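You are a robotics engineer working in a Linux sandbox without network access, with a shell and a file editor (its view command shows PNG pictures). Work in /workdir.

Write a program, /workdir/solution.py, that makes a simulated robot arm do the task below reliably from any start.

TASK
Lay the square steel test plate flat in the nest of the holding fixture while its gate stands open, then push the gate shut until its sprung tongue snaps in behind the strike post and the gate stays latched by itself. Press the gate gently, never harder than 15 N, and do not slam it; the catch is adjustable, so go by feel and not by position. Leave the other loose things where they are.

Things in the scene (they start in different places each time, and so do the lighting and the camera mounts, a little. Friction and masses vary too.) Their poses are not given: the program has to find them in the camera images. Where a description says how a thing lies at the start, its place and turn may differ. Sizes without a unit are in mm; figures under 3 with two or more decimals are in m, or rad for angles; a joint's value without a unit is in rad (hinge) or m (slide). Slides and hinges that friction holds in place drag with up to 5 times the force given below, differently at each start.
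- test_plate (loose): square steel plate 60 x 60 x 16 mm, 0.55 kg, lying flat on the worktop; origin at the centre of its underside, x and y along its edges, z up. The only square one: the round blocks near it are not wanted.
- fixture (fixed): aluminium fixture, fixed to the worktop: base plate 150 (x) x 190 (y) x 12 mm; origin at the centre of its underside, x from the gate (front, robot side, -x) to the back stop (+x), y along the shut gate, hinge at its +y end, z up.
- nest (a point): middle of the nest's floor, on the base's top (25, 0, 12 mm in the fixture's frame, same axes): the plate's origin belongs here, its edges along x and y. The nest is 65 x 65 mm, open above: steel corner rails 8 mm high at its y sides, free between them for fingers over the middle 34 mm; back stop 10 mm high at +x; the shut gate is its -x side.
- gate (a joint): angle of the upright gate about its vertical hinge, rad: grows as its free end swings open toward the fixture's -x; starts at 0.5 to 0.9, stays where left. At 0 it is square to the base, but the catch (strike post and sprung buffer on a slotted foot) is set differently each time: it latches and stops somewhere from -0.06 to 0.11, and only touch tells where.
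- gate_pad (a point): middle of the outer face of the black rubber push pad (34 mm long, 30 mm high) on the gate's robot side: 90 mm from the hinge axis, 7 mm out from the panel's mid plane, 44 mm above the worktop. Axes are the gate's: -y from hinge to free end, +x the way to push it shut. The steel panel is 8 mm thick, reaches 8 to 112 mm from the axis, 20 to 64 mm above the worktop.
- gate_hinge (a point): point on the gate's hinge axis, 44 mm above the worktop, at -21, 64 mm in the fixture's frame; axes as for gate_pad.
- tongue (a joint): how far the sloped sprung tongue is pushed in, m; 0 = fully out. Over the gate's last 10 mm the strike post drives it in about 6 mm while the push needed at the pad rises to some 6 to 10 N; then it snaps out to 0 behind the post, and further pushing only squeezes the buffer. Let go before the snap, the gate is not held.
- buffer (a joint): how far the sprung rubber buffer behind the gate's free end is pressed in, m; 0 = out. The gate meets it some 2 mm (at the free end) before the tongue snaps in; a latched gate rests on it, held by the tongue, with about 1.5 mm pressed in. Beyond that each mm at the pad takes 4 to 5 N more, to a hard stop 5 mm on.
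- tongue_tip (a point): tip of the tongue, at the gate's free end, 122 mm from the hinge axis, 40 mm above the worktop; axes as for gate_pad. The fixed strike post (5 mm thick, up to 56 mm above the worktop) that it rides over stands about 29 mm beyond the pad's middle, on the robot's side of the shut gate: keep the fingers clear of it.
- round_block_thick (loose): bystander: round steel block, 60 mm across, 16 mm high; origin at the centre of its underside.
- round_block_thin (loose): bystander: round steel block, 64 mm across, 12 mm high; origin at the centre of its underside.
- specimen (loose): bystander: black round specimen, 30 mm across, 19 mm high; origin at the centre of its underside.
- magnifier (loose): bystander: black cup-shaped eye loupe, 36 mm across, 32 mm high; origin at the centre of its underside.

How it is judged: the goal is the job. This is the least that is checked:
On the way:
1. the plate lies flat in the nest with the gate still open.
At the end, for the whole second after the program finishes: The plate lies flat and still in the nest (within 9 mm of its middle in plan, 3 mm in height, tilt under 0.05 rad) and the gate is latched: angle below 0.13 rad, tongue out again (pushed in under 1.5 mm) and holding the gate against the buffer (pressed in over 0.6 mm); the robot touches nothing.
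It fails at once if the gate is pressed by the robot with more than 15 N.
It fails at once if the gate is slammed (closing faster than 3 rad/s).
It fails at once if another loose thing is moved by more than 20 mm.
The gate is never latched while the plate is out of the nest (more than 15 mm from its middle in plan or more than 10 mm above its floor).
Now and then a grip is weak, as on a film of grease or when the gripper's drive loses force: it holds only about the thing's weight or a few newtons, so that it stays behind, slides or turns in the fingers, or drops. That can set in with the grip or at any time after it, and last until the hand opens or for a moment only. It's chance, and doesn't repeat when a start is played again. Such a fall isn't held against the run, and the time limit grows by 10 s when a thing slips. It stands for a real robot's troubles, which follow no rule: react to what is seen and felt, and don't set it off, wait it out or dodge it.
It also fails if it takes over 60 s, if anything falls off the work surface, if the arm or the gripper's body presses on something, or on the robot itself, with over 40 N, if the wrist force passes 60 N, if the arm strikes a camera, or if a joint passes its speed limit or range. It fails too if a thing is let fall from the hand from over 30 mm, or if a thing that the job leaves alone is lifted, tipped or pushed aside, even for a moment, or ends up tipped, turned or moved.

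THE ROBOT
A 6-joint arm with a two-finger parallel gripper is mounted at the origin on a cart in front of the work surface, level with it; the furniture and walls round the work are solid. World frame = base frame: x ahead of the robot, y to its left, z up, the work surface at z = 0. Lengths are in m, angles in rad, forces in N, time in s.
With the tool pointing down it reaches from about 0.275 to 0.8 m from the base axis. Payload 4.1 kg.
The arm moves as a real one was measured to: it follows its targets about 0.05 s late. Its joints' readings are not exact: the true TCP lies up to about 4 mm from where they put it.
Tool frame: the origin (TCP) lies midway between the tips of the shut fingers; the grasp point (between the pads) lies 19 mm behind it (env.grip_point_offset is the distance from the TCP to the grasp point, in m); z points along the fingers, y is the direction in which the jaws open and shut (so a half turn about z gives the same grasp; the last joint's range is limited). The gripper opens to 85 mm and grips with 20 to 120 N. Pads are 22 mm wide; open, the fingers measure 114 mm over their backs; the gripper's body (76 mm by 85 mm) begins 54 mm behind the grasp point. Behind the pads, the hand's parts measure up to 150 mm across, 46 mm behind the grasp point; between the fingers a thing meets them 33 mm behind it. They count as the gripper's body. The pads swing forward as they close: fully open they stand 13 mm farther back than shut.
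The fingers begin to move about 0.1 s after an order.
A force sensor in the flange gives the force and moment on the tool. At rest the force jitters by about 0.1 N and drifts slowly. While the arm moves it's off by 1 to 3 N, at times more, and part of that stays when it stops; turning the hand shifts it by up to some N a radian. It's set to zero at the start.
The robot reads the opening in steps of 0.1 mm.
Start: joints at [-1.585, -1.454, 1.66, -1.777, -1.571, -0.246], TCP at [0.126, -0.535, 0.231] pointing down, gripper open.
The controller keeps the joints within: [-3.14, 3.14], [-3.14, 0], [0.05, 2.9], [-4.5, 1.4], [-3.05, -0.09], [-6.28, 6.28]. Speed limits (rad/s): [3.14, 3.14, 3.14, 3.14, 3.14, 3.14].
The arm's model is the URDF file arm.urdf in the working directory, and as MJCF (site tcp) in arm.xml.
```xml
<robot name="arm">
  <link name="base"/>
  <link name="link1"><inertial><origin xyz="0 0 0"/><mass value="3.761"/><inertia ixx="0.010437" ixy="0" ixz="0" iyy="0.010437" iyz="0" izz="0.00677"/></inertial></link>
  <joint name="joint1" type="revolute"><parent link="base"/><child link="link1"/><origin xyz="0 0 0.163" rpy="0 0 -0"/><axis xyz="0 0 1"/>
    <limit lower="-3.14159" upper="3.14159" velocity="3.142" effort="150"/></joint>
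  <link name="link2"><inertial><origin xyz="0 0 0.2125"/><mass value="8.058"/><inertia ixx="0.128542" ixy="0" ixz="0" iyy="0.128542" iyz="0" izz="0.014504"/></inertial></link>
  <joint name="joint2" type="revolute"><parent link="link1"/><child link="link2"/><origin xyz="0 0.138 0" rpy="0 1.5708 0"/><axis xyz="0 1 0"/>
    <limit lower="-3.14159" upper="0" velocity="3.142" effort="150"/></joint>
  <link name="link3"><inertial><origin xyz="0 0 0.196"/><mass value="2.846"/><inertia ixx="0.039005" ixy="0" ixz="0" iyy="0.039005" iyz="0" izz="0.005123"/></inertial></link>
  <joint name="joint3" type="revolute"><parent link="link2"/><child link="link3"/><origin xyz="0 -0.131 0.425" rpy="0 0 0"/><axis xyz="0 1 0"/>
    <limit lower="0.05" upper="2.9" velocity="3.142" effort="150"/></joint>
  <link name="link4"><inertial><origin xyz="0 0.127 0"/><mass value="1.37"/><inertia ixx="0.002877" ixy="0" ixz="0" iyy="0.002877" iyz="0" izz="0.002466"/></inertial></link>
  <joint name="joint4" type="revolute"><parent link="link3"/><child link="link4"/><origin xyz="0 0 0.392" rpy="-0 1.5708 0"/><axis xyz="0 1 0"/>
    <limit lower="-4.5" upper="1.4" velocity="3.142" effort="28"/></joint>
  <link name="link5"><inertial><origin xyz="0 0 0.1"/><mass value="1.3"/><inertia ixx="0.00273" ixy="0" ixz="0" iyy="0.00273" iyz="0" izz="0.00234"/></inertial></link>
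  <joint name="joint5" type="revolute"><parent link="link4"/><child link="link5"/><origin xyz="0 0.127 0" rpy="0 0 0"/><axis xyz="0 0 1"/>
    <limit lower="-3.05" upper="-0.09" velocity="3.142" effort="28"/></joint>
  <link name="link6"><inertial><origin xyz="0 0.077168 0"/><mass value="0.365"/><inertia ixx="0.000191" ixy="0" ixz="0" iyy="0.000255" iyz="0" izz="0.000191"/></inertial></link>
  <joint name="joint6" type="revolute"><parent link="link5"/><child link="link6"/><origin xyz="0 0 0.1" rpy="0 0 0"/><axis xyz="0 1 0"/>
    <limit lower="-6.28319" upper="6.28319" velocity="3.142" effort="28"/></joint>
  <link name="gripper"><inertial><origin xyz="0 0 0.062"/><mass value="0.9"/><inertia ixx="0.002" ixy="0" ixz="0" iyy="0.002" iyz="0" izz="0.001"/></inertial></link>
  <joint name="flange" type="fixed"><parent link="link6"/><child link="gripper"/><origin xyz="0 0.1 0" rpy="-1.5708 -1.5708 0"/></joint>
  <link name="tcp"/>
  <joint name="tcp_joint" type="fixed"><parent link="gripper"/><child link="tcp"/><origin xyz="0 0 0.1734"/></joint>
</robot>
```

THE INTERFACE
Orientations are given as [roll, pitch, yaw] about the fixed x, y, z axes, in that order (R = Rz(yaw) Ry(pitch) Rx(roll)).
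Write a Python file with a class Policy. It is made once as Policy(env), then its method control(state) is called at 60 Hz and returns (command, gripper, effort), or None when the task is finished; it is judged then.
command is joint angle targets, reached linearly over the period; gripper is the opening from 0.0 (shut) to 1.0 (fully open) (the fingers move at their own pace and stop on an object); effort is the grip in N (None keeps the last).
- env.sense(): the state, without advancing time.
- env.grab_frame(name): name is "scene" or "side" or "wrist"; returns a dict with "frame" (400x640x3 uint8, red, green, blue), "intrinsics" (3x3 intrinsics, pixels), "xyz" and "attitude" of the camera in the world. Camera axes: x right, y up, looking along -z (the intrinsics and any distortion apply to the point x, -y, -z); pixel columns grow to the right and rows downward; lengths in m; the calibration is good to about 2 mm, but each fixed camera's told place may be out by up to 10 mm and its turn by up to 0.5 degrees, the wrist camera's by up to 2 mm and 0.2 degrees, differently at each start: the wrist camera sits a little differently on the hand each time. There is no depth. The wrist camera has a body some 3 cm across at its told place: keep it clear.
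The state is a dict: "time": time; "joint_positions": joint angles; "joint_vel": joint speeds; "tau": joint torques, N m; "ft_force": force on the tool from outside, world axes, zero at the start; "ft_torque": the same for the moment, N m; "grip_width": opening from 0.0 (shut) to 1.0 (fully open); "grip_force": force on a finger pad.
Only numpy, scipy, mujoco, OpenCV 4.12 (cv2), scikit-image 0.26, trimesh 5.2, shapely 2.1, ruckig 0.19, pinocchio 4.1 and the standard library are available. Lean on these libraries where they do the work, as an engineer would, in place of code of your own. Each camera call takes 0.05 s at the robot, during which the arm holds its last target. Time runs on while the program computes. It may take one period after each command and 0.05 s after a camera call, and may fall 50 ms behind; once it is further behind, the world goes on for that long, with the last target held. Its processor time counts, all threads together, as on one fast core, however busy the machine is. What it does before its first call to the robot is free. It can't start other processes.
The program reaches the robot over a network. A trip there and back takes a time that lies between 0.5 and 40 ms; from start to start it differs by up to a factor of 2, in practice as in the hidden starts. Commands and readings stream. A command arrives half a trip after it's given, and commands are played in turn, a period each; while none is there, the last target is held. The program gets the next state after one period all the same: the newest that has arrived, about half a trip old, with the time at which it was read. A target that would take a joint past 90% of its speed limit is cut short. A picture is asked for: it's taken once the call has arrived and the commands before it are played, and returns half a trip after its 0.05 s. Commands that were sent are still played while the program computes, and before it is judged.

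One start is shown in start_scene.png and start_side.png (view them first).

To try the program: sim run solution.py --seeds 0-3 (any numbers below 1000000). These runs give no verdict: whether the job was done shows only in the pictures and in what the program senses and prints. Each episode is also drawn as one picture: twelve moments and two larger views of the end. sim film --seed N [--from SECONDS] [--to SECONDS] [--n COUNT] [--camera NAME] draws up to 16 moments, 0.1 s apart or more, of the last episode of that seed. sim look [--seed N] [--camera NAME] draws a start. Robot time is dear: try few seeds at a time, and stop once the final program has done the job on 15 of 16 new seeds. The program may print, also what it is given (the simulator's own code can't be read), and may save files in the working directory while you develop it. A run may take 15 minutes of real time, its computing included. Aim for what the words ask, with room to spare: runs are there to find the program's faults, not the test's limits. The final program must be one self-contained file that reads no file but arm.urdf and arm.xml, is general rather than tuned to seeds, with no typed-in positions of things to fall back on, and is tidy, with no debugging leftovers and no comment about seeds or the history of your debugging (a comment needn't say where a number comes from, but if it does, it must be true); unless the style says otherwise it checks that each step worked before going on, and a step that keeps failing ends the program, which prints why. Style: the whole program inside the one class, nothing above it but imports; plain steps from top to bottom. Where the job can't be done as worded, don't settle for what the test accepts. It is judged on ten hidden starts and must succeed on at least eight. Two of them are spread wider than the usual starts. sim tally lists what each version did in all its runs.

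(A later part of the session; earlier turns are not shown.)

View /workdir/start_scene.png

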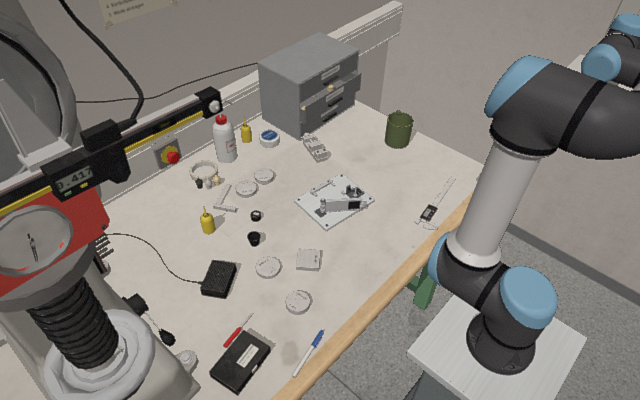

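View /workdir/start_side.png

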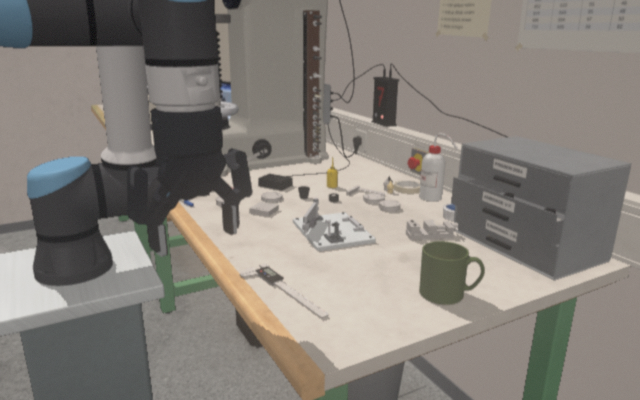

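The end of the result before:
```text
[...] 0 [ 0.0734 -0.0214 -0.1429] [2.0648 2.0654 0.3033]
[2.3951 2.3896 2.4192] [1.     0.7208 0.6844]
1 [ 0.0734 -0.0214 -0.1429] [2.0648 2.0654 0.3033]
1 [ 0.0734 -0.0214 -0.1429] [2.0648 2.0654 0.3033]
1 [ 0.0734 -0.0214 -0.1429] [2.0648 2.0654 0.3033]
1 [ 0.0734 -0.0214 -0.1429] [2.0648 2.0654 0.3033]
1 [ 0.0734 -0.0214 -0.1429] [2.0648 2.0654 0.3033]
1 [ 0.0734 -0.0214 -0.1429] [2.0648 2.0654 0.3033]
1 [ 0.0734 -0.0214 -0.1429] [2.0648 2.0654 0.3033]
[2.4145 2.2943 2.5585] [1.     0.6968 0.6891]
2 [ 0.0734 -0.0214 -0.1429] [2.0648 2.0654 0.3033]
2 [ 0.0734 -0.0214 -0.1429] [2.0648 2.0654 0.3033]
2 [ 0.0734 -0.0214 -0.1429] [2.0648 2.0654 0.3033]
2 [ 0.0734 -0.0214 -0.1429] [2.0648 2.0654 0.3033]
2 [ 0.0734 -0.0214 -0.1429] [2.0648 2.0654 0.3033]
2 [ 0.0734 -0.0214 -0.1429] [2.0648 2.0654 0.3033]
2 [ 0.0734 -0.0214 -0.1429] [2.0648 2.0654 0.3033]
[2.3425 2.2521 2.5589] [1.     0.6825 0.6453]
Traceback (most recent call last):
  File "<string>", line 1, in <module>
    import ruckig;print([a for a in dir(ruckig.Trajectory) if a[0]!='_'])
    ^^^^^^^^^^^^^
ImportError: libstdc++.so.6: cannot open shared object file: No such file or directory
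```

```bash
cd /workdir/dev; python -c "import numpy,cv2,mujoco,ruckig;print('ok')" 2>&1 | tail -1
cat > vis.py <<'E'
import cv2
import numpy as np
from scipy.optimize import minimize, differential_evolution
from scipy.spatial.transform import Rotation
from skimage.feature import peak_local_max

class V:
    PLATE_HALF = 0.030
    PLATE_THICK = 0.016
    BASE_HALF = np.array([0.075, 0.095])
    BASE_THICK = 0.012
    CORNERS = np.array([[1, 1], [-1, 1], [-1, -1], [1, -1]])
    SCREWS = CORNERS * [0.065, 0.085]
    SCREW_RADIUS = 0.004
    NEST = np.array([0.025, 0.0, 0.012])
    HINGE = np.array([-0.021, 0.064, 0.0])
    CLEAR_ROWS = 240

    def prep(self, shot, rows):
        lum = np.log(shot["frame"].astype(np.float32) + 40)
        mix = np.array([[0.2, 0.2, 0.2], [0.71, 0, -0.71], [0.41, -0.82, 0.41]], np.float32)
        return {"image": cv2.transform(lum, mix)[:rows], "K": shot["intrinsics"], "eye": np.array(shot["xyz"]),
                "axes": Rotation.from_euler("xyz", shot["attitude"]).as_matrix() * [1, -1, -1], 'frame':shot['frame']}

    @staticmethod
    def place(pose, points):
        """World positions of a body's points; pose is x, y, z, roll, pitch, yaw, or a stack of them."""
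        pose = np.asarray(pose, float)
        turn = Rotation.from_euler("xyz", pose[..., 3:]).as_matrix()
        shift = pose[:3] if pose.ndim == 1 else pose[:, None, :3]
        return np.asarray(points) @ np.swapaxes(turn, -1, -2) + shift

    @staticmethod
    def project(view, points):
        pixel = (points - view["eye"]) @ (view["axes"] @ view["K"].T)
        return (pixel[..., :2] / pixel[..., 2:]).astype(np.float32)

    @staticmethod
    def sample(image, pixels):
        return cv2.remap(image, pixels, None, cv2.INTER_LINEAR, borderValue=(np.nan,) * 4)

    def plan_view(self, view, centre, half, cell, z, yaw=0.0):
        n = round(2*half/cell)+1
        c, s = np.cos(yaw), np.sin(yaw)
        origin = np.r_[centre[:2], z] - half * np.array([c - s, s + c, 0])
        grid = np.c_[[c * cell, s * cell, 0], [-s * cell, c * cell, 0], origin - view["eye"]]
        image = cv2.warpPerspective(view["image"], view["K"] @ view["axes"].T @ grid, (n, n),
                                    flags=cv2.INTER_LINEAR | cv2.WARP_INVERSE_MAP, borderValue=(np.nan,) * 4)
        return image, lambda row, col: grid @ [col, row, 1] + view["eye"]

    def spot_squares(self, views, centre, half, z):
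        cell = 0.0015
        side = round(self.PLATE_HALF / cell)
        found = []
        for yaw in np.radians(np.arange(0, 90, 4.5)):
            total, count = 0, 0
            for view in views:
                image, to_world = self.plan_view(view, centre, half, cell, z + self.PLATE_THICK, yaw)
                seen = np.isfinite(image[..., 0]).astype(np.uint8)
                image = np.nan_to_num(image)
                sides = []
                for axis, size in ((0, (11, 1)), (1, (1, 11))):
                    step = cv2.blur(cv2.Sobel(image, -1, axis, 1 - axis), size)
                    power = cv2.transform(step * step, np.ones((1, 3)))
                    edge = cv2.dilate(power / (power + 0.07 ** 2), np.ones((3, 1) if axis == 0 else (1, 3)))
                    edge = np.minimum(edge, np.minimum(np.roll(edge, 13, 1 - axis), np.roll(edge, -13, 1 - axis)))
                    edge = edge - cv2.blur(edge, (1, 21) if axis == 0 else (21, 1))
                    sides += [np.roll(edge, side, axis), np.roll(edge, -side, axis)]
                seen = cv2.erode(seen, np.ones((2 * side + 7,) * 2), borderValue=0)
                total = total + seen * (np.mean(sides, 0) + np.min(sides, 0)) / 2
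                count = count + seen
            score = total / (count + 0.5)
            peaks = np.argwhere((score == cv2.dilate(score, np.ones((side, side)))) & (score > 0.1))
            found += [(score[r, c], np.r_[to_world(r, c)[:2], z, 0, 0, yaw]) for r, c in peaks]
        best = []
        for score, pose in sorted(found, key=lambda item: -item[0]):
            if all(np.linalg.norm(pose[:2] - other[:2]) > 0.03 for _, other in best):
                best.append((score, pose))
                if len(best)==4: break
        return best

    def spot_fixture(self, views, centre, half):
        cell = 0.0015
        spots = 0
        for view in views:
            image, to_world = self.plan_view(view, centre, half, cell, self.BASE_THICK)
            grey = cv2.GaussianBlur(image[..., 0], (0, 0), 1.0)
            ring = [np.roll(grey, (round(4.6 * np.sin(a)), round(4.6 * np.cos(a))), (0, 1)) for a in np.arange(12) * np.pi / 6]
            spots = np.fmax(spots, np.clip(np.sort(ring, 0)[2] - grey, 0, 0.15) / 0.15)
        spots = cv2.dilate(spots, np.ones((3, 3)))
        found = []
        for yaw in np.radians(np.arange(-88, 89, 1.0)):
            steps = np.rint(self.place([0, 0, 0, 0, 0, yaw], np.c_[self.SCREWS, np.zeros(4)]) / cell).astype(int)
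            score = cv2.blur(sum(np.roll(spots, (-dy, -dx), (0, 1)) for dx, dy, _ in steps) / 4,(2,2))
            _, top, _, (col, row) = cv2.minMaxLoc(score)
            found.append((top, np.r_[to_world(row, col)[:2], 0, 0, 0, yaw]))
        return max(found, key=lambda item: item[0])

    def edge_strength(self, view, poses, edges, blur):
        """edges: (n,2,3)"""
        if blur not in view:
            smooth = cv2.GaussianBlur(view["image"], (0, 0), blur)
            view[blur] = [cv2.Scharr(smooth, -1, dx, 1 - dx, scale=np.hypot(blur, 0.8) / 32) for dx in (1, 0)]
        ends = self.project(view, self.place(poses, edges.reshape(-1, 3))).reshape(len(poses), -1, 2, 2)
        along = ends[:, :, 1] - ends[:, :, 0]
        share = ((np.arange(6) + 0.5) / 6).astype(np.float32)
        gx, gy = (sum(self.sample(g, ends[:, :, 0] + s * along) for s in share) / 6 for g in view[blur])
        along /= np.linalg.norm(along, axis=-1, keepdims=True) + 1e-6
        across = np.linalg.norm(gx * along[..., 1:] - gy * along[..., :1], axis=-1)
        askew = np.linalg.norm(gx * along[..., :1] + gy * along[..., 1:], axis=-1)
        return np.log1p(across / (0.004 + askew))

    @staticmethod
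    def outline(corners, z, pieces):
        corners = np.c_[corners, np.full(len(corners), z)]
        points = np.vstack([np.linspace(a, b, pieces, endpoint=False) for a, b in zip(corners, np.roll(corners, -1, 0))])
        return np.stack([points, np.roll(points, -1, 0)], 1)

    def box_match(self, views, poses, half, height, pieces, blur):
        """per side score"""
        top, foot = (self.outline(self.CORNERS * half, z, pieces) for z in (height, 0))
        middles = self.place(poses, foot.reshape(4, -1, 3).mean(1))
        outward = middles - poses[:, None, :3]
        outward /= np.linalg.norm(outward, axis=-1, keepdims=True)
        total = 0
        for view in views:
            sight = view["eye"] - middles
            facing = (sight * outward).sum(-1) / np.linalg.norm(sight, axis=-1)
            weight = 0.4 * np.clip(facing / 0.1, 0, 1)
            s = np.nan_to_num(self.edge_strength(view, poses, np.vstack([top, foot]), blur), nan=0.6)
            s = s.reshape(len(poses), 2, 4, pieces).mean(-1)
            total = total + (s[:, 0] + weight * s[:, 1]) / (1 + weight)
        return total / len(views)

    def plate_match(self, views, poses, blur=0.7):
        sides = self.box_match(views, poses, self.PLATE_HALF, self.PLATE_THICK, 4, blur)
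        return np.exp(np.log(sides).mean(1))

    def fixture_match(self, views, poses, blur=0.7):
        a = np.arange(8) * np.pi / 4
        ring = np.c_[np.cos(a), np.sin(a)] * self.SCREW_RADIUS
        screws = np.vstack([self.outline(ring + s, self.BASE_THICK+0.001, 1) for s in self.SCREWS])
        heads = np.mean([np.nan_to_num(self.edge_strength(v, poses, screws, blur), nan=0.6).mean(1) for v in views], 0)
        return (heads + self.box_match(views, poses, self.BASE_HALF, self.BASE_THICK, 6, blur).mean(1)) / 2

    def gate_pose(self, fixture, angle):
        return np.r_[self.place(fixture, self.HINGE), 0, 0, fixture[5] - angle]

    def gate_angle(self, views, fixture):
        angles = np.arange(-0.1, 1.25, 0.005)
        poses = np.array([self.gate_pose(fixture, a) for a in angles])
        poses[:, :3] = self.place(poses, [[0, -0.060, 0.020]])[:, 0]
        sides = self.box_match(views, poses, np.array([0.004, 0.052]), 0.044, 6, 0.7)
        score = sides[:, [1, 3]].mean(1)
        self.gs=score
        return angles[score.argmax()]

    @staticmethod
    def fit(match, views, pose, reach, blur=0.7, rounds=30):
        free = np.flatnonzero(reach)
        def poses(x):
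            out = np.tile(pose, (x.shape[1], 1)); out[:, free] += x.T * np.array(reach)[free]
            return out
        r = differential_evolution(lambda x: -match(views, poses(x), blur), [(-1, 1)] * len(free), x0=np.zeros(len(free)), maxiter=rounds, popsize=20,
                                   tol=1e-4, polish=False, vectorized=True, updating="deferred", seed=0)
        return poses(r.x[:, None])[0], -r.fun
E
cat > t1.py <<'E'
from vis import *; import pickle,time
cv2.setNumThreads(1)
np.set_printoptions(precision=4,suppress=True)
v=V()
for k in range(3):
  F=pickle.load(open(f'../data/a{k}.pkl','rb'))
  W=[v.prep(f,400 if i<2 else 240) for i,f in enumerate(F)]
  t=time.process_time(); b=v.spot_squares([W[0],W[2],W[6]],[.53,.08],.36,0); print('sq',time.process_time()-t)
  for x in b: print('  ',x)
  print(' scene only',[(round(float(s),2),p[:2]) for s,p in v.spot_squares([W[0]],[.53,.08],.36,0)])
  t=time.process_time(); s,fx=v.spot_fixture([W[2],W[6]],[.55,-.05],.35); print('fx',s,fx,time.process_time()-t)
  for i in (2,3,4,5):
    t=time.process_time(); p,s=v.fit(v.fixture_match,[W[i]],fx,[.005,.005,.006,0,0,.04]); print(i,p,s,v.gate_angle([W[i]],p),v.gs.max(),np.median(v.gs),time.process_time()-t)
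  for i in (2,3,4,5,6,7,8):
    t=time.process_time(); p,s=v.fit(v.plate_match,[W[i]],b[0][1],[.006,.006,0,0,0,.1]); print(' pl',i,p,s,time.process_time()-t)
E
OMP_NUM_THREADS=1 python t1.py
```

```text
ok
sq 1.007547128
   (np.float64(0.2860924516405378), array([0.5165, 0.0138, 0.    , 0.    , 0.    , 1.4137]))
   (np.float64(0.2617326577504476), array([0.4023, 0.4802, 0.    , 0.    , 0.    , 1.021 ]))
   (np.float64(0.2311420440673828), array([0.2298, 0.0789, 0.    , 0.    , 0.    , 0.7854]))
   (np.float64(0.22144323587417603), array([ 0.8039, -0.214 ,  0.    ,  0.    ,  0.    ,  1.4137]))
 scene only [(0.29, array([0.5223, 0.0204])), (0.27, array([ 0.5503, -0.2158])), (0.26, array([0.4023, 0.4802])), (0.26, array([ 0.5345, -0.0967]))]
fx 1.0 [ 0.593  -0.1705  0.      0.      0.      0.2094] 0.19101340299999992
2 [ 0.5937 -0.1698 -0.0016  0.      0.      0.2217] 1.8945946991443634 0.7050000000000007 2.328620543650255 0.6429811364838055 0.14064935399999978
3 [ 0.5942 -0.1697 -0.0015  0.      0.      0.2245] 1.890435978770256 0.7000000000000007 1.610350217138018 0.6093963326388976 0.15142874799999984
4 [ 0.5945 -0.1695 -0.0025  0.      0.      0.223 ] 1.5403666719794273 0.7050000000000007 1.981093393855131 0.5570725851825306 0.15640403000000003
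5 [ 0.5929 -0.173  -0.0008  0.      0.      0.2205] 1.346266939171723 1.245000000000001 0.6028021488870894 0.5999999642372131 0.15088589900000038
 pl 2 [0.5166 0.0142 0.     0.     0.     1.3142] 1.9303482554329114 0.04800638799999968
 pl 3 [0.5181 0.0136 0.     0.     0.     1.3202] 1.4569816623826528 0.048643678999999995
 pl 4 [0.5178 0.0133 0.     0.     0.     1.3148] 2.2668910664128563 0.04650064799999987
 pl 5 [0.5163 0.0106 0.     0.     0.     1.323 ] 1.3410486924834095 0.04834154900000032
 pl 6 [0.5178 0.0124 0.     0.     0.     1.3259] 1.9138128249674111 0.05045102899999998
 pl 7 [0.5173 0.0131 0.     0.     0.     1.3138] 1.8031830184533255 0.049273289000000275
 pl 8 [0.5176 0.0128 0.     0.     0.     1.3155] 1.7134605312236202 0.056807122000000376
sq 1.0262874759999998
   (np.float64(0.39927799701690675), array([0.4672, 0.2082, 0.    , 0.    , 0.    , 0.1571]))
   (np.float64(0.29205294450124103), array([0.3413, 0.1645, 0.    , 0.    , 0.    , 0.0785]))
   (np.float64(0.2466657559076945), array([ 0.7602, -0.2074,  0.    ,  0.    ,  0.    ,  1.4923]))
   (np.float64(0.23589720328648886), array([0.4069, 0.0988, 0.    , 0.    , 0.    , 0.3927]))
 scene only [(0.32, array([0.6146, 0.037 ])), (0.29, array([0.3413, 0.1645])), (0.28, array([0.467 , 0.2105])), (0.25, array([ 0.7602, -0.2074]))]
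fx 1.0 [ 0.5675 -0.025   0.      0.      0.     -0.2443] 0.17729339900000074
2 [ 0.5666 -0.0248 -0.0037  0.      0.     -0.2112] 2.0173732340335846 0.8550000000000009 2.31369240794863 0.7414737663098745 0.15079189900000056
3 [ 0.5674 -0.0247 -0.004   0.      0.     -0.2129] 1.5564762130379677 0.8650000000000009 1.1680055473531996 0.6654580767665591 0.15544010000000075
4 [ 0.5677 -0.0246 -0.0034  0.      0.     -0.2107] 1.3659195796494767 0.8500000000000009 1.555329612323216 0.6163957342505455 0.15612784999999985
5 [ 0.5657 -0.0253 -0.003   0.      0.     -0.2066] 1.3334287479519844 0.8450000000000009 1.868951303618295 0.5293307825922966 0.15615961100000053
 pl 2 [0.4664 0.2073 0.     0.     0.     0.0868] 1.616965770532924 0.05536593099999987
 pl 3 [0.467  0.2105 0.     0.     0.     0.0969] 0.651404036327187 0.058039261999999425
 pl 4 [0.4669 0.2055 0.     0.     0.     0.1193] 0.600000023841858 0.004393522000000871
 pl 5 [0.4662 0.2085 0.     0.     0.     0.0591] 0.600000023841858 0.004097171000000621
 pl 6 [0.4665 0.2079 0.     0.     0.     0.0863] 1.8954221667037618 0.05836232300000077
 pl 7 [0.4701 0.2067 0.     0.     0.     0.0729] 1.5922163509233307 0.06110283399999972
 pl 8 [0.4685 0.2077 0.     0.     0.     0.1039] 1.3081222683831273 0.06151363300000057
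sq 1.025285095
   (np.float64(0.2998085021972656), array([ 0.6805, -0.0168,  0.    ,  0.    ,  0.    ,  0.3927]))
   (np.float64(0.2609606583913167), array([0.4152, 0.2559, 0.    , 0.    , 0.    , 0.5498]))
   (np.float64(0.24580617745717367), array([ 0.7715, -0.208 ,  0.    ,  0.    ,  0.    ,  0.    ]))
   (np.float64(0.23306039969126383), array([0.2288, 0.0715, 0.    , 0.    , 0.    , 0.7854]))
 scene only [(0.3, array([ 0.6805, -0.0168])), (0.26, array([0.4152, 0.2559])), (0.26, array([ 0.5969, -0.0168])), (0.25, array([ 0.7715, -0.208 ]))]
fx 1.0 [ 0.6305 -0.0805  0.      0.      0.     -0.1396] 0.16902488599999987
2 [ 0.6306 -0.0804 -0.0035  0.      0.     -0.1122] 2.212098017334938 0.5300000000000006 2.287019601890019 0.6702560698705191 0.14772972699999976
3 [ 0.6309 -0.0802 -0.0023  0.      0.     -0.1111] 1.4893489256501198 0.5100000000000006 2.2113499726567953 0.6678873300194009 0.1533586800000002
4 [ 0.6309 -0.0799 -0.0032  0.      0.     -0.107 ] 1.225694201886654 0.5100000000000006 2.371253200939724 0.5823908671736717 0.16014551999999949
5 [ 0.6298 -0.0788 -0.0039  0.      0.     -0.1105] 1.4528905163900845 0.5150000000000006 2.3217222690582275 0.6503510986055647 0.15382588800000008
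 pl 2 [ 0.6745 -0.0212  0.      0.      0.      0.2934] 0.7000084639978448 0.04821603899999971
 pl 3 [ 0.6747 -0.0164  0.      0.      0.      0.4033] 0.6422841874095782 0.05278239899999981
 pl 4 [ 0.6746 -0.0112  0.      0.      0.      0.2976] 0.6247763180511214 0.05430620199999936
 pl 5 [ 0.6767 -0.0186  0.      0.      0.      0.3281] 0.8153433579042957 0.05004360899999938
 pl 6 [ 0.6745 -0.0109  0.      0.      0.      0.4911] 0.6831131006918771 0.05483954099999977
 pl 7 [ 0.6805 -0.0205  0.      0.      0.      0.3935] 0.6000000238418579 0.006078522999999336
 pl 8 [ 0.6805 -0.0205  0.      0.      0.      0.3935] 0.6000000238418579 0.0059206219999996534
```

```bash
cd /workdir; cat > solution.py <<'E'
from collections import deque
from itertools import product

import cv2
import mujoco
import numpy as np
import shapely
from scipy.optimize import differential_evolution
from scipy.spatial.transform import Rotation


class Policy:
    """Lays the square plate in the fixture's nest, then latches the gate by feel.

    The job is a generator, `job`, that yields once per control period. A pose is
    (x, y, z, roll, pitch, yaw). The hand's pose is that of the TCP with z pointing
    up the arm, x toward the wrist camera and y along the jaws' travel.
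    """

    PERIOD = 1 / 60
    CORNERS = np.array([[1, 1], [-1, 1], [-1, -1], [1, -1]])

    # The parts, each in its own frame.
    PLATE_HALF = 0.030
    PLATE_THICK = 0.016
    BLOCK_RADIUS = 0.031
    BASE_HALF = np.array([0.075, 0.095])
    BASE_THICK = 0.012
    SCREWS = CORNERS * [0.065, 0.085]
    SCREW_RADIUS = 0.004
    NEST = np.array([0.025, 0, BASE_THICK, 0, 0, 0])
    HINGE = np.array([-0.021, 0.064, 0])
    PAD = np.array([-0.007, -0.090])
    FIXTURE_BOXES = (  # x from, y from, x to, y to, top
        (-0.075, -0.095, 0.075, 0.095, 0.012),  # base
        (0.0575, -0.041, 0.069, 0.041, 0.025),  # back stop
        (0.042, 0.0325, 0.058, 0.039, 0.020),  # corner rails
        (0.042, -0.039, 0.058, -0.0325, 0.020),
        (-0.006, 0.0325, 0.008, 0.039, 0.020),
        (-0.006, -0.039, 0.008, -0.0325, 0.020),
        (-0.033, 0.052, -0.009, 0.076, 0.078),  # hinge post
        (-0.055, -0.088, 0.008, -0.036, 0.056),  # catch, over its range of settings
    )

    # The hand.
    STROKE = 0.085
    FINGER_HALF = 0.011
    TIP_SETBACK = 0.006  # of the finger tips behind the TCP while they hold the plate
    GRIP_FORCE = 80.0
    CLEAR_ROWS = 245  # rows of the wrist picture that the fingers never cover

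    class Failure(Exception):
        """A step could not be done."""

    def __init__(self, env):
        cv2.setNumThreads(1)
        self.env = env
        self.model = mujoco.MjModel.from_xml_path("arm.xml")
        self.data = mujoco.MjData(self.model)
        self.state = env.sense()
        self.forces = deque([self.state["ft_force"]], maxlen=12)
        self.joints = np.array(self.state["joint_positions"])
        position, turn = self.forward(self.joints)
        self.hand = np.r_[position, turn.as_euler("xyz")]
        self.opening = self.STROKE
        self.fixture = None
        self.gate_angle = None
        self.blocks = []
        self.steps = self.job()

    def control(self, state):
        self.state = state
        self.forces.append(state["ft_force"])
        try:
            next(self.steps)
        except StopIteration:
            return None
        except self.Failure as reason:
            print(f"Stopped: {reason}")
            return None
        return self.joints.copy(), self.opening / self.STROKE, self.GRIP_FORCE

    # ------------------------------------------------------------------ the job

    def job(self):
        plate = yield from self.survey()
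        yield from self.load_plate(plate)
        yield from self.latch_gate()
        print("Done: the plate is in the nest and the gate is latched.")

    def survey(self):
        """Sweep the wrist camera over the worktop until the fixture and the plate are found."""
        views = []
        middle, half = (0.53, 0.03), 0.36
        for station in ((0.63, -0.12), (0.56, 0.14), (0.68, 0.16), (0.48, 0.24), (0.48, -0.12)):
            views.append((yield from self.look_from([*station, 0.46], 0)))
            if self.fixture is None:
                yield from self.inspect_fixture(self.spot_fixture(views, middle, half))
            if self.fixture is not None and len(views) > 1:
                plate = self.spot_plate(views[-2:], middle, half)
                if plate is not None:
                    self.blocks = self.spot_blocks(views, middle, half)
                    return plate
        raise self.Failure(f"the {'fixture' if self.fixture is None else 'plate'} was not found")

    def inspect_fixture(self, guess):
        """Measure the fixture and its gate from close up, if the guess proves to be the fixture."""
        if guess is None:
            return
        view = yield from self.look_from(self.place(guess, [0.025, 0, 0.32]), guess[5])
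        pose, score = self.fit(self.fixture_match, [view], guess, [0.006, 0.006, 0.008, 0, 0, 0.06])
        if score > 1.2:
            self.fixture = pose
            self.gate_angle = self.measure_gate([view])

    def load_plate(self, plate):
        """Move the plate to the nest, again from wherever it lies if it slips on the way."""
        plate = yield from self.inspect_plate(plate)
        for _ in range(4):
            if self.gate_angle < 0.25:
                raise self.Failure("the gate does not stand open")
            held = yield from self.pick(plate)
            if held is not None and (yield from self.carry(held)):
                yield from self.set_down(held)
            plate = np.r_[self.hand[:2], self.fixture[2], 0, 0, self.hand[5]]
            yield from self.release()
            plate = yield from self.inspect_plate(plate)
            if self.in_nest(plate):
                return
            print("The plate is not in the nest: picking it up again.")
        raise self.Failure("the plate could not be laid in the nest")

    def inspect_plate(self, guess):
        """The pose of the plate near the guess, from two close views."""
        for height in (0.27, 0.36, 0.44):
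            above = np.r_[guess[:2], 0, 0, 0, self.fixture[5]]
            eyes = self.place(above, [[0.055, -0.06, height], [-0.01, 0.06, height]])
            views = []
            for eye in eyes:
                views.append((yield from self.look_from(eye, above[5])))
            pose, score = self.measure_plate(views, guess, 0.4 * height)
            if score > 1.25:
                if self.in_nest(pose):
                    self.gate_angle = self.measure_gate(views)
                return pose
        raise self.Failure("the plate was lost from sight")

    def in_nest(self, plate):
        offset = self.relative(self.compose(self.fixture, self.NEST), plate)
        return np.abs(offset[:2]).max() < 0.006 and abs(offset[2]) < 0.003 and np.hypot(*offset[3:5]) < 0.05

    def pick(self, plate):
        """Grip and lift the plate; return its pose in the hand, or None if it did not come along."""
        grasp, self.opening = self.choose_grasp(plate)
        yield from self.move(self.compose(grasp, [0, 0, 0.085, 0, 0, 0]))
        yield from self.wait(0.15)
        free = self.force(6)
        yield from self.move(self.compose(grasp, [0, 0, 0.016, 0, 0, 0]), 0.2, lambda: self.pushed(free, 12))
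        yield from self.move(grasp, 0.05, lambda: self.pushed(free, 8))
        self.opening = 0.0
        yield from self.wait(0.6)
        if not self.holding():
            return None
        held = self.relative(self.hand, plate)
        held[5] = 0
        yield from self.move(self.hand + [0, 0, 0.02, 0, 0, 0], 0.1, lambda: not self.holding())
        return (yield from self.inspect_grip(held))

    def choose_grasp(self, plate):
        """The hand pose and opening that grip the plate best while keeping clear of all else."""
        obstacles = self.obstacles()
        nearest = self.fixture[5] - plate[5]
        options = []
        for quarter, shift, depth, opening in product(
                (np.floor, np.ceil), (0, -0.006, 0.006, -0.012, 0.012), (0.012, 0.007), (0.076, 0.069)):
            turn = quarter(nearest / (np.pi / 2)) * np.pi / 2
            grasp = self.compose(self.compose(plate, [0, 0, 0, 0, 0, turn]),
                                 [shift, 0, self.PLATE_THICK - depth - self.TIP_SETBACK, 0, 0, 0])
            sections = ((self.FINGER_HALF, opening / 2, self.TIP_SETBACK),
                        (self.FINGER_HALF, opening / 2 + 0.010, self.TIP_SETBACK),
                        (0.014, opening / 2 + 0.020, 0.040), (0.020, 0.075, 0.062), (0.038, 0.043, 0.072))
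            points = self.place(grasp, np.vstack([np.c_[self.CORNERS * s[:2], [s[2]] * 4] for s in sections]))
            plan = shapely.points(points[:, :2])
            room = min(np.maximum(shapely.distance(plan, shape), points[:, 2] - top).min() for shape, top in obstacles)
            merit = (10 * min(room, 0.003) + 2 * min(room, 0.01) + depth + 0.3 * opening
                     - 0.5 * abs(shift) - 0.002 * abs(turn - nearest))
            options.append((merit, grasp, opening))
        return max(options, key=lambda option: option[0])[1:]

    def obstacles(self):
        """Outlines in plan and top heights of the fixture's parts, the gate and the round blocks."""
        boxes = [(self.fixture, box) for box in self.FIXTURE_BOXES]
        boxes.append((self.gate_pose(self.gate_angle), (-0.007, -0.122, 0.014, 0, 0.064)))
        found = [(shapely.Point(block).buffer(self.BLOCK_RADIUS), self.PLATE_THICK) for block in self.blocks]
        for pose, (x0, y0, x1, y1, top) in boxes:
            corners = self.place(pose, [[x0, y0, 0], [x1, y0, 0], [x1, y1, 0], [x0, y1, 0]])
            found.append((shapely.Polygon(corners[:, :2]), top))
        return [(shape, top + self.fixture[2]) for shape, top in found]

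    def inspect_grip(self, held):
        """The plate's pose in the hand as the camera sees it, or None if the hand is empty.

        The nest is measured by the same camera, so the error of its mount cancels out.
        """
        yield from self.wait(0.15)
        if not self.holding():
            return None
        views = [self.take_view(rows=None)]

        def match(views, poses, blur):
            return self.plate_match(views, self.compose(self.hand, poses), blur)

        level, level_score = self.fit(match, views, held * [1, 1, 1, 0, 0, 0], [0.005, 0.005, 0.007, 0, 0, 0.015])
        turned, turned_score = self.fit(match, views, level, [0.005, 0.001, 0.007, 0, 0.4, 0])
        return turned if turned_score > 1.1 * level_score else level

    def carry(self, held):
        """Bring the plate over the nest, low past the hinge post if there is room; tell if it is still held."""
        over_nest = self.compose(self.fixture, self.NEST + [0.002, 0, 0.022, 0, 0, 0])
        start = self.compose(self.hand, held)
        beside = self.compose(self.fixture, [0.040, 0.135, 0.045, 0, 0, 0])
        way = shapely.LineString([start[:2], beside[:2]])
        if all(way.distance(shape) > 0.055 for shape, top in self.obstacles() if top > 0.035):
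            route = [np.r_[start[:2], beside[2], start[3:]], beside, over_nest]
        elif np.linalg.norm(start[:2] - over_nest[:2]) < 0.012:
            route = [over_nest]
        else:
            route = [np.r_[start[:2], 0.095, start[3:]], np.r_[over_nest[:2], 0.095, over_nest[3:]], over_nest]
        for pose in route:
            if (yield from self.move(self.hand_for(pose, held), 0.3, lambda: not self.holding())):
                return False
        return True

    def set_down(self, held):
        """Lower the plate until the nest's floor takes its weight; aim again if it lands on a rail."""
        nest = self.compose(self.fixture, self.NEST)
        for dx, dy in ((0, 0), (-0.0015, 0.0015), (-0.0015, -0.0015)):
            held = yield from self.inspect_grip(held)
            if held is None:
                return
            above, near, below = (self.hand_for(self.compose(nest, [dx, dy, dz, 0, 0, 0]), held)
                                  for dz in (0.014, 0.003, -0.005))
            yield from self.move(above, 0.1)
            yield from self.wait(0.2)
            free = self.force(6)

            def landed():
                return self.force(2)[2] - free[2] > 4 or not self.holding()

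            if not (yield from self.creep(near, 0.015, landed)):
                yield from self.creep(below, 0.006, landed)
            if not self.holding() or self.compose(self.hand, held)[2] - nest[2] < 0.004:
                return
            yield from self.move(above + [0, 0, 0.008, 0, 0, 0], 0.1)
        yield from self.creep(below, 0.01, landed)

    def release(self):
        """Open just clear of the plate, rise above the fixture and open fully."""
        self.opening = 2 * self.PLATE_HALF + 0.010
        yield from self.wait(0.4)
        yield from self.move(np.r_[self.hand[:2], max(self.hand[2], 0.1), self.hand[3:]])
        self.opening = self.STROKE

    def latch_gate(self):
        self.opening = 0.0
        start = self.push_pose(self.gate_angle + 0.16)
        yield from self.move(start + [0, 0, 0.06, 0, 0, 0])
        yield from self.wait(0.2)
        free = self.force(6)
        if (yield from self.move(start, 0.1, lambda: self.pushed(free, 6))):
            raise self.Failure("bump")
        for angle in np.linspace(self.gate_angle + 0.16, 0.28, 12)[1:]:
            yield from self.creep(self.push_pose(angle), 0.025, lambda: False)
        yield from self.move(self.push_pose(0.33, 0.05), 0.05)
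        yield from self.wait(0.4)
        free = self.force(12)
        ahead = self.place(self.gate_pose(0.05), [1, 0, 0]) - self.gate_pose(0.05)[:3]
        press = lambda: (free - self.force(3)) @ ahead
        self.dbg = free, ahead
        for rep in range(2):
            yield from self.creep(self.push_pose(-0.14, 0.05), 0.006, lambda: press() > 4)
            yield from self.creep(self.push_pose(-0.14, 0.05), 0.0025, lambda: press() > 11.5)
            yield from self.wait(0.4)
            yield from self.creep(self.compose(self.hand, [-0.005, 0, 0, 0, 0, 0]), 0.003, lambda: False)
            yield from self.wait(0.4)
        yield from self.move(self.hand + [0, 0, 0.07, 0, 0, 0], 0.2)
        view = yield from self.look_from(self.place(self.fixture, [0.0, -0.05, 0.25]), self.fixture[5])
        print(self.measure_gate([view]))

    def gate_pose(self, angle):
        return self.compose(self.fixture, [*self.HINGE, 0, 0, -angle])

    def push_pose(self, angle, facing=None):
        """The hand's pose with the edge of the shut fingers on the pad, square to a gate at `facing`."""
        touch = self.compose(self.gate_pose(angle), [*self.PAD, 0.036, 0, 0, 0 if facing is None else angle - facing])
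        return self.compose(touch, [-self.FINGER_HALF, 0, 0, 0, 0, 0])

    # ------------------------------------------------------------------ feeling and moving

    def force(self, periods):
        return np.mean(list(self.forces)[-periods:], axis=0)

    def pushed(self, free, limit):
        return np.linalg.norm(self.force(2) - free) > limit

    def holding(self):
        return abs(self.state["grip_width"] * self.STROKE - 2 * self.PLATE_HALF) < 0.005

    def wait(self, seconds):
        for _ in range(round(seconds / self.PERIOD)):
            yield

    def move(self, goal, speed=0.6, until=None):
        """Move smoothly in a straight line, at most at this speed; tell whether `until` cut it short."""
        way = self.way_to(goal)
        length = np.linalg.norm(way[:3])
        seconds = max(1.875 * length / speed, 1.6 * np.sqrt(length), np.abs(way[3:]).max(), 0.25)
        t = np.linspace(0, 1, round(seconds / self.PERIOD) + 1)
        return (yield from self.follow(way, t ** 3 * (10 - 15 * t + 6 * t * t), until))

    def creep(self, goal, speed, until=None):
        """Move at a slow, even speed; tell whether `until` cut it short."""
        way = self.way_to(goal)
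        periods = int(np.linalg.norm(way[:3]) / speed / self.PERIOD) + 1
        return (yield from self.follow(way, np.linspace(0, 1, periods + 1), until))

    def way_to(self, goal):
        way = goal - self.hand
        way[5] = (way[5] + np.pi) % (2 * np.pi) - np.pi
        return way

    def follow(self, way, shares, until):
        start = self.hand
        for share in shares[1:]:
            if until is not None and until():
                return True
            self.aim(start + share * way)
            yield
        return False

    def aim(self, hand):
        """Set the joint targets for this hand pose."""
        joints, jacobian = self.joints.copy(), np.zeros((6, 6))
        wanted = Rotation.from_euler("xyz", hand[3:])
        for _ in range(10):
            position, turn = self.forward(joints)
            error = np.r_[hand[:3] - position, (wanted * turn.inv()).as_rotvec()]
            low, high = self.model.jnt_range.T
            if np.abs(error).max() < 1e-6 and np.all((low < joints) & (joints < high)):
                self.joints, self.hand = joints, hand
                return
            mujoco.mj_jacSite(self.model, self.data, jacobian[:3], jacobian[3:], self.model.site("tcp").id)
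            joints += np.linalg.solve(jacobian, error)
        raise self.Failure(f"the arm cannot reach {hand[:3].round(3)}")

    def forward(self, joints):
        self.data.qpos[:] = joints
        mujoco.mj_kinematics(self.model, self.data)
        mujoco.mj_comPos(self.model, self.data)
        tcp = self.data.site("tcp")
        return tcp.xpos.copy(), Rotation.from_matrix(tcp.xmat.reshape(3, 3) * [1, -1, -1])

    # ------------------------------------------------------------------ poses

    @staticmethod
    def place(pose, points):
        """Where a body's points lie when it has this pose, or each of a stack of poses."""
        turn = Rotation.from_euler("xyz", pose[..., 3:]).as_matrix()
        return np.asarray(points) @ np.swapaxes(turn, -1, -2) + (pose[:3] if pose.ndim == 1 else pose[:, None, :3])

    @staticmethod
    def compose(frame, local):
        """A pose, or a stack of poses, given in `frame`, seen from outside it."""
        local, turn = np.array(local, float), Rotation.from_euler("xyz", frame[3:])
        angles = (turn * Rotation.from_euler("xyz", local[..., 3:])).as_euler("xyz")
        return np.concatenate([frame[:3] + turn.apply(local[..., :3]), angles], axis=-1)

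    @staticmethod
    def relative(frame, pose):
        """A pose seen from `frame`."""
        back = Rotation.from_euler("xyz", frame[3:]).inv()
        return np.r_[back.apply(pose[:3] - frame[:3]), (back * Rotation.from_euler("xyz", pose[3:])).as_euler("xyz")]

    def hand_for(self, plate, held):
        """The hand's pose that gives the held plate this pose."""
        return self.compose(plate, self.relative(held, np.zeros(6)))

    # ------------------------------------------------------------------ taking pictures

    def look_from(self, eye, yaw):
        """Bring the wrist camera to about this place, as far as the arm reaches, and take a view."""
        hand = self.compose(np.r_[eye, 0, 0, yaw], [-0.073, -0.021, -0.143, 0, 0, 0])
        radius = np.hypot(*hand[:2])
        hand[:2] *= np.clip(radius, 0.32, 0.76) / radius
        yield from self.move(hand)
        yield from self.wait(0.2)
        return self.take_view(self.CLEAR_ROWS)

    def take_view(self, rows):
        """A wrist picture as log brightness and two colour differences, with its camera."""
        shot = self.env.grab_frame("wrist")
        mix = np.array([[0.2, 0.2, 0.2], [0.71, 0, -0.71], [0.41, -0.82, 0.41]])
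        axes = Rotation.from_euler("xyz", shot["attitude"]).as_matrix() * [1, -1, -1]
        return {"image": cv2.transform(np.log(shot["frame"][:rows].astype(np.float32) + 40), mix),
                "eye": np.array(shot["xyz"]), "to_pixels": shot["intrinsics"] @ axes.T, "slopes": {}}

    @staticmethod
    def plan_view(view, middle, half, cell, z, yaw=0.0):
        """The view laid onto a level square at height z, and the matrix from (column, row, 1) to (x, y)."""
        c, s = np.cos(yaw), np.sin(yaw)
        grid = np.array([[c * cell, -s * cell, middle[0] - half * (c - s)],
                         [s * cell, c * cell, middle[1] - half * (s + c)], [0, 0, z]])
        warp = view["to_pixels"] @ (grid - np.outer(view["eye"], [0, 0, 1]))
        image = cv2.warpPerspective(view["image"], warp, (round(2 * half / cell),) * 2,
                                    flags=cv2.INTER_LINEAR | cv2.WARP_INVERSE_MAP, borderValue=(np.nan,) * 4)
        return image, grid[:2]

    # ------------------------------------------------------------------ finding things roughly

    @staticmethod
    def peaks(score, spacing, least):
        return np.argwhere((score == cv2.dilate(score, np.ones((spacing, spacing)))) & (score > least))

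    def spot_fixture(self, views, middle, half):
        """The fixture's rough pose from the four dark screws in its corners, or None."""
        cell, spots = 0.0015, 0
        around = [(round(4.6 * np.sin(a)), round(4.6 * np.cos(a))) for a in np.arange(12) * np.pi / 6]
        for view in views:
            image, grid = self.plan_view(view, middle, half, cell, self.BASE_THICK)
            grey = cv2.GaussianBlur(image[..., 0], (0, 0), 1.0)
            ring = np.sort([np.roll(grey, step, (0, 1)) for step in around], axis=0)[2]
            spots = np.fmax(spots, np.clip((ring - grey) / 0.15, 0, 1))
        spots = cv2.blur(cv2.dilate(spots, np.ones((3, 3))), (3, 3))
        best, pose = 0.6, None
        for yaw in np.radians(np.arange(-88, 89)):
            screws = self.place(np.array([0, 0, 0, 0, 0, yaw]), np.c_[self.SCREWS, np.zeros(4)])
            score = sum(np.roll(spots, (-round(y / cell), -round(x / cell)), (0, 1)) for x, y, _ in screws) / 4
            _, top, _, at = cv2.minMaxLoc(cv2.blur(score, (3, 3)))
            if top > best:
                best, pose = top, np.r_[grid @ [*at, 1], 0, 0, 0, yaw]
        return pose

    def spot_plate(self, views, middle, half):
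        """The rough pose of the plate on the worktop, or None."""
        fits = [self.fit(self.plate_match, [view], square, [0.004, 0.004, 0, 0, 0, 0.1], rounds=12)
                for view in views for square in self.spot_squares(view, middle, half, self.fixture[2], 3)]
        pose, score = max(fits, key=lambda fit: fit[1], default=(None, 0))
        return pose if score > 1.25 else None

    def spot_squares(self, view, middle, half, z, count):
        """The likeliest poses of a plate lying at height z: places with an edge along all four sides."""
        cell = 0.002
        side = round(self.PLATE_HALF / cell)
        found = []
        for yaw in np.radians(np.arange(0, 90, 5)):
            image, grid = self.plan_view(view, middle, half, cell, z + self.PLATE_THICK, yaw)
            sides = []
            for axis in (0, 1):
                step = cv2.Sobel(image, -1, axis, 1 - axis)
                cv2.patchNaNs(step, 0)
                step = cv2.blur(step, (1, 9) if axis else (9, 1))
                power = cv2.transform(step * step, np.ones((1, 3)))
                edge = cv2.dilate(np.log1p(np.sqrt(power) / 0.04), np.ones((1, 3) if axis else (3, 1)))
                edge = np.min([np.roll(edge, shift, 1 - axis) for shift in (-10, 0, 10)], axis=0)
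                sides += [np.roll(edge, way * side, axis) - 0.7 * np.roll(edge, way * (side - 4), axis)
                          for way in (1, -1)]
            score = np.mean(sides, axis=0) + np.min(sides, axis=0)
            found += [(score[row, column], np.r_[grid @ [column, row, 1], z, 0, 0, yaw])
                      for row, column in self.peaks(score, side, 0.5)]
        squares = []
        for _, pose in sorted(found, key=lambda item: -item[0]):
            if len(squares) < count and all(np.linalg.norm(pose[:2] - other[:2]) > 0.01 for other in squares):
                squares.append(pose)
        return squares

    def spot_blocks(self, views, middle, half):
        """Centres of the round blocks: places ringed by edges that face them."""
        cell = 0.0015
        y, x = np.mgrid[-24:25, -24:25] * cell
        ring = np.abs(np.hypot(x, y) - self.BLOCK_RADIUS) < 0.002
        kernel = ring * np.exp(2j * np.arctan2(y, x)) / ring.sum()
        score = 0
        for view in views:
            image, grid = self.plan_view(view, middle, half, cell, self.fixture[2] + 0.014)
            slope = np.nan_to_num(cv2.Sobel(image, -1, 1, 0) + 1j * cv2.Sobel(image, -1, 0, 1))
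            facing = (slope ** 2).sum(-1) / ((np.abs(slope) ** 2).sum(-1) + 0.01)
            score = np.maximum(score, cv2.filter2D(facing.real, -1, kernel.real)
                               + cv2.filter2D(facing.imag, -1, kernel.imag))
        return [grid @ [column, row, 1] for row, column in self.peaks(score, 41, 0.25)]

    # ------------------------------------------------------------------ measuring by edges

    def measure_plate(self, views, guess, half):
        """Pose and score of the plate near the guess: flat on the worktop or the base, or else tilted."""
        starts = [guess] + [square for view in views
                            for square in self.spot_squares(view, guess, half, self.fixture[2] + 0.008, 2)]
        fits = []
        for start in starts:
            on_base = np.all(np.abs(self.relative(self.fixture, start)[:2]) < self.BASE_HALF)
            start = np.r_[start[:2], self.fixture[2] + on_base * self.BASE_THICK, 0, 0, start[5]]
            fits.append(self.fit(self.plate_match, views, start, [0.005, 0.005, 0.002, 0, 0, 0.08], rounds=12))
        rough, _ = max(fits, key=lambda fit: fit[1])
        flat = self.fit(self.plate_match, views, rough, [0.001, 0.001, 0.001, 0, 0, 0.02], rounds=12)
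        rough, _ = self.fit(self.plate_match, views, rough + [0, 0, 0.003, 0, 0, 0],
                            [0.007, 0.007, 0.009, 0.35, 0.35, 0.1], blur=1.5)
        tilted = self.fit(self.plate_match, views, rough, [0.002, 0.002, 0.003, 0.08, 0.08, 0.03], rounds=20)
        return tilted if tilted[1] > 1.08 * flat[1] else flat

    def measure_gate(self, views):
        """The gate's angle, from the long edges of its panel."""
        angles = np.arange(-0.1, 1.25, 0.01)
        panels = np.array([self.compose(self.gate_pose(a), [0, -0.060, 0.020, 0, 0, 0]) for a in angles])
        sides = self.box_match(views, panels, [0.004, 0.052], 0.044, 6, 0.7)
        return angles[np.argmax(sides[:, 1] + sides[:, 3])]

    @staticmethod
    def fit(match, views, pose, reach, blur=0.7, rounds=30):
        """The pose within `reach` of the given one that matches the views best, and its score."""
        basis = np.diag(reach)[np.flatnonzero(reach)]
        best = differential_evolution(lambda x: -match(views, pose + x.T @ basis, blur), [(-1, 1)] * len(basis),
                                      x0=np.zeros(len(basis)), maxiter=rounds, popsize=18, tol=1e-4,
                                      polish=False, vectorized=True, updating="deferred", rng=0)
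        return pose + best.x @ basis, -best.fun

    def plate_match(self, views, poses, blur):
        sides = self.box_match(views, poses, self.PLATE_HALF, self.PLATE_THICK, 4, blur)
        return sides.prod(axis=1) ** 0.25

    def fixture_match(self, views, poses, blur):
        turns = np.arange(8) * np.pi / 4
        head = np.c_[np.cos(turns), np.sin(turns)] * self.SCREW_RADIUS
        rims = np.vstack([self.outline(head + screw, self.BASE_THICK + 0.001, 1) for screw in self.SCREWS])
        screws = np.mean([self.edge_strength(view, poses, rims, blur).mean(axis=1) for view in views], axis=0)
        return (screws + self.box_match(views, poses, self.BASE_HALF, self.BASE_THICK, 6, blur).mean(axis=1)) / 2

    def box_match(self, views, poses, half, height, pieces, blur):
        """How well each side of a box shows: its top edge, and its foot where that faces the camera."""
        top, foot = (self.outline(self.CORNERS * half, z, pieces) for z in (height, 0))
        middles = self.place(poses, foot.reshape(4, -1, 3).mean(axis=1))
        outward = middles - poses[:, None, :3]
        outward /= np.linalg.norm(outward, axis=-1, keepdims=True)
        total = 0
        for view in views:
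            sight = view["eye"] - middles
            weight = np.clip(4 * (sight * outward).sum(-1) / np.linalg.norm(sight, axis=-1), 0, 0.4)
            strength = self.edge_strength(view, poses, np.vstack([top, foot]), blur)
            strength = strength.reshape(len(poses), 2, 4, pieces).mean(-1)
            total = total + (strength[:, 0] + weight * strength[:, 1]) / (1 + weight)
        return total / len(views)

    @staticmethod
    def outline(corners, z, pieces):
        """A level polygon's sides, each cut into pieces, as pairs of end points."""
        corners = np.c_[corners, np.full(len(corners), z)]
        points = np.linspace(corners, np.roll(corners, -1, 0), pieces, endpoint=False, axis=1).reshape(-1, 3)
        return np.stack([points, np.roll(points, -1, 0)], axis=1)

    def edge_strength(self, view, poses, edges, blur):
        """How clearly each edge shows in the view at each pose; bare ground and unseen edges give about 0.5."""
        if blur not in view["slopes"]:
            smooth = cv2.GaussianBlur(view["image"], (0, 0), blur)
            view["slopes"][blur] = [cv2.Scharr(smooth, -1, dx, 1 - dx, scale=np.hypot(blur, 0.8) / 32) for dx in (1, 0)]
        pixels = (self.place(poses, edges.reshape(-1, 3)) - view["eye"]) @ view["to_pixels"].T
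        pixels = (pixels[..., :2] / pixels[..., 2:]).astype(np.float32)
        first, along = pixels[:, ::2], pixels[:, 1::2] - pixels[:, ::2]
        spots = [first + (k + 0.5) / 6 * along for k in range(6)]
        gx, gy = (sum(cv2.remap(slope, spot, None, cv2.INTER_LINEAR, borderValue=(np.nan,) * 4) for spot in spots) / 6
                  for slope in view["slopes"][blur])
        along /= np.linalg.norm(along, axis=-1, keepdims=True) + 1e-6
        across = np.linalg.norm(gx * along[..., 1:] - gy * along[..., :1], axis=-1)
        askew = np.linalg.norm(gx * along[..., :1] + gy * along[..., 1:], axis=-1)
        return np.nan_to_num(np.log1p(across / (0.004 + askew)), nan=0.5)
E
cat > dev/wrap.py <<'E'

import pickle, os, inspect as _i
Base = Policy
class Policy(Base):
    def __init__(s, env):
        np.set_printoptions(precision=4, suppress=True, linewidth=200, legacy='1.25')
        s.log=[]; s.shots=[]; s.ev=[]
        class E:
            def sense(e): return env.sense()
            def grab_frame(e,n):
                f=env.grab_frame(n); s.shots.append(dict(f,t=s.state['time'],hand=s.hand)); return f
        def note(n,r):
            s.ev.append((n,s.state['time'],len(s.shots),r,s.hand))
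            if n=='inspect_fixture': r=(s.fixture,s.gate_angle,s.fits[-1][1])
            if n=='measure_plate': r=(s.relative(s.compose(s.fixture,s.NEST),r[0]),'flat/tilt',round(s.fits[-3][1],2),round(s.fits[-1][1],2))
            if n=='inspect_grip' and r is not None: r=(r,round(s.fits[-2][1],2),round(s.fits[-1][1],2),round(s.fits[-1][0][4],3))
            if n=='spot_plate': r=(r,np.array([f[1] for f in s.fits[-6:]]).round(2))
            if n=='spot_blocks': r=len(r)
            if n=='set_down': r=s.relative(s.compose(s.fixture,s.NEST),s.hand)
            if n not in QUIET: print('%.1f'%s.state['time'],n,r)
        def wrap(n):
            f=getattr(s,n)
            if _i.isgeneratorfunction(f):
                def g(*a,**k):
                    r=yield from f(*a,**k); note(n,r); return r
            else:
                def g(*a,**k):
                    r=f(*a,**k); note(n,r); return r
            setattr(s,n,g)
        for n in 'inspect_fixture spot_plate spot_blocks measure_plate choose_grasp inspect_grip carry set_down measure_gate swing_gate press_gate feel_latch latch_gate'.split():
            if hasattr(s,n): wrap(n)
        s.fits=[]
        def fit(*a,**k):
            r=Base.fit(*a,**k); s.fits.append(r); return r
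        s.fit=fit
        super().__init__(E())
    def control(s, st):
        r=super().control(st)
        s.log.append(np.r_[st['time'],s.hand,st['ft_force'],st['ft_torque'],st['grip_width'],st['grip_force'],st['joint_positions']])
        if r is None or len(s.log)%600==0 and False:
            fn='data/r%03d.pkl'%len(os.listdir('data')); print(fn)
            pickle.dump(dict(log=np.array(s.log),shots=s.shots,ev=s.ev,fixture=s.fixture),open(fn,'wb'))
        return r
QUIET=[]
E
cat > dev/t2.py <<'E'
import sys,pickle,time; sys.path.insert(0,'.')
from solution import *
np.set_printoptions(precision=4,suppress=True,legacy='1.25')
p=Policy.__new__(Policy)
class E:
    def grab_frame(s,n): return s.f
p.env=E()
def V(f,rows=245): p.env.f=f; return p.take_view(rows)
if __name__=='__main__':
 cv2.setNumThreads(1)
 for k in range(3):
  F=pickle.load(open(f'data/a{k}.pkl','rb')); W=[V(f) for f in F]; m,h=(.53,.03),.36
  p.fixture=p.spot_fixture([W[2]],m,h); print(p.fixture)
  t=time.process_time()
  for i in (2,6):
    for q in p.spot_squares(W[i],m,h,0,3): print('  ',i,q,p.fit(p.plate_match,[W[i]],q,[.004,.004,0,0,0,.1],rounds=12)[1])
  print(time.process_time()-t, p.spot_blocks([W[2],W[6]],m,h))
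E
OMP_NUM_THREADS=1 python dev/t2.py
```

```text
[ 0.5945 -0.1695  0.      0.      0.      0.2269]
   2 [0.517  0.014  0.     0.     0.     1.3963] 1.926347696133645
   2 [ 0.5187 -0.1152  0.      0.      0.      0.6981] 0.9450634839697981
   2 [ 0.5455 -0.1129  0.      0.      0.      0.2618] 1.110592037789923
   6 [0.5176 0.0147 0.     0.     0.     1.309 ] 1.9099249637440643
   6 [0.5998 0.3523 0.     0.     0.     0.6109] 1.4917133561582687
   6 [ 0.5392 -0.1174  0.      0.      0.      1.4835] 1.027076408516276
0.45764459599999996 [array([ 0.593 , -0.2355]), array([ 0.575 , -0.1005]), array([ 0.4925, -0.0465]), array([0.5165, 0.012 ]), array([0.575, 0.135]), array([0.479, 0.24 ]), array([0.59 , 0.345])]
[ 0.5675 -0.0255  0.      0.      0.     -0.2094]
   2 [0.47  0.194 0.    0.    0.    0.   ] 1.5547615428763824
   2 [ 0.596 -0.092  0.     0.     0.     0.   ] 1.1606282629158662
   2 [ 0.5476 -0.0889  0.      0.      0.      1.3963] 1.023880650259032
   6 [0.4663 0.2071 0.     0.     0.     0.0873] 1.890513496454738
   6 [0.6043 0.3454 0.     0.     0.     0.5236] 1.7842470259250087
   6 [0.4238 0.41   0.     0.     0.     1.0472] 0.9115260010539317
0.3976813619999999 [array([ 0.596, -0.099]), array([ 0.545 , -0.0825]), array([0.4085, 0.027 ]), array([0.5495, 0.0465]), array([0.4145, 0.09  ]), array([0.3515, 0.159 ]), array([0.413, 0.159]), array([0.47  , 0.2085]), array([0.6125, 0.3105]), array([0.59  , 0.3435])]
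[ 0.6305 -0.081   0.      0.      0.     -0.1047]
   2 [ 0.596 -0.024  0.     0.     0.     0.   ] 1.0296788545138644
   2 [ 0.5835 -0.1152  0.      0.      0.      1.4835] 1.2513099619053207
   2 [ 0.624 -0.018  0.     0.     0.     0.   ] 1.1001558306201615
   6 [0.41   0.2543 0.     0.     0.     0.4363] 1.8402986459183261
   6 [ 0.5956 -0.0239  0.      0.      0.      1.4835] 1.0100942421242831
   6 [0.6043 0.3457 0.     0.     0.     0.6109] 1.645228753603569
0.41829048999999996 [array([ 0.5855, -0.138 ]), array([ 0.683 , -0.0225]), array([0.434, 0.099]), array([0.548 , 0.1785]), array([0.6515, 0.2085]), array([0.4115, 0.255 ]), array([0.6155, 0.309 ]), array([0.593 , 0.3435])]
```

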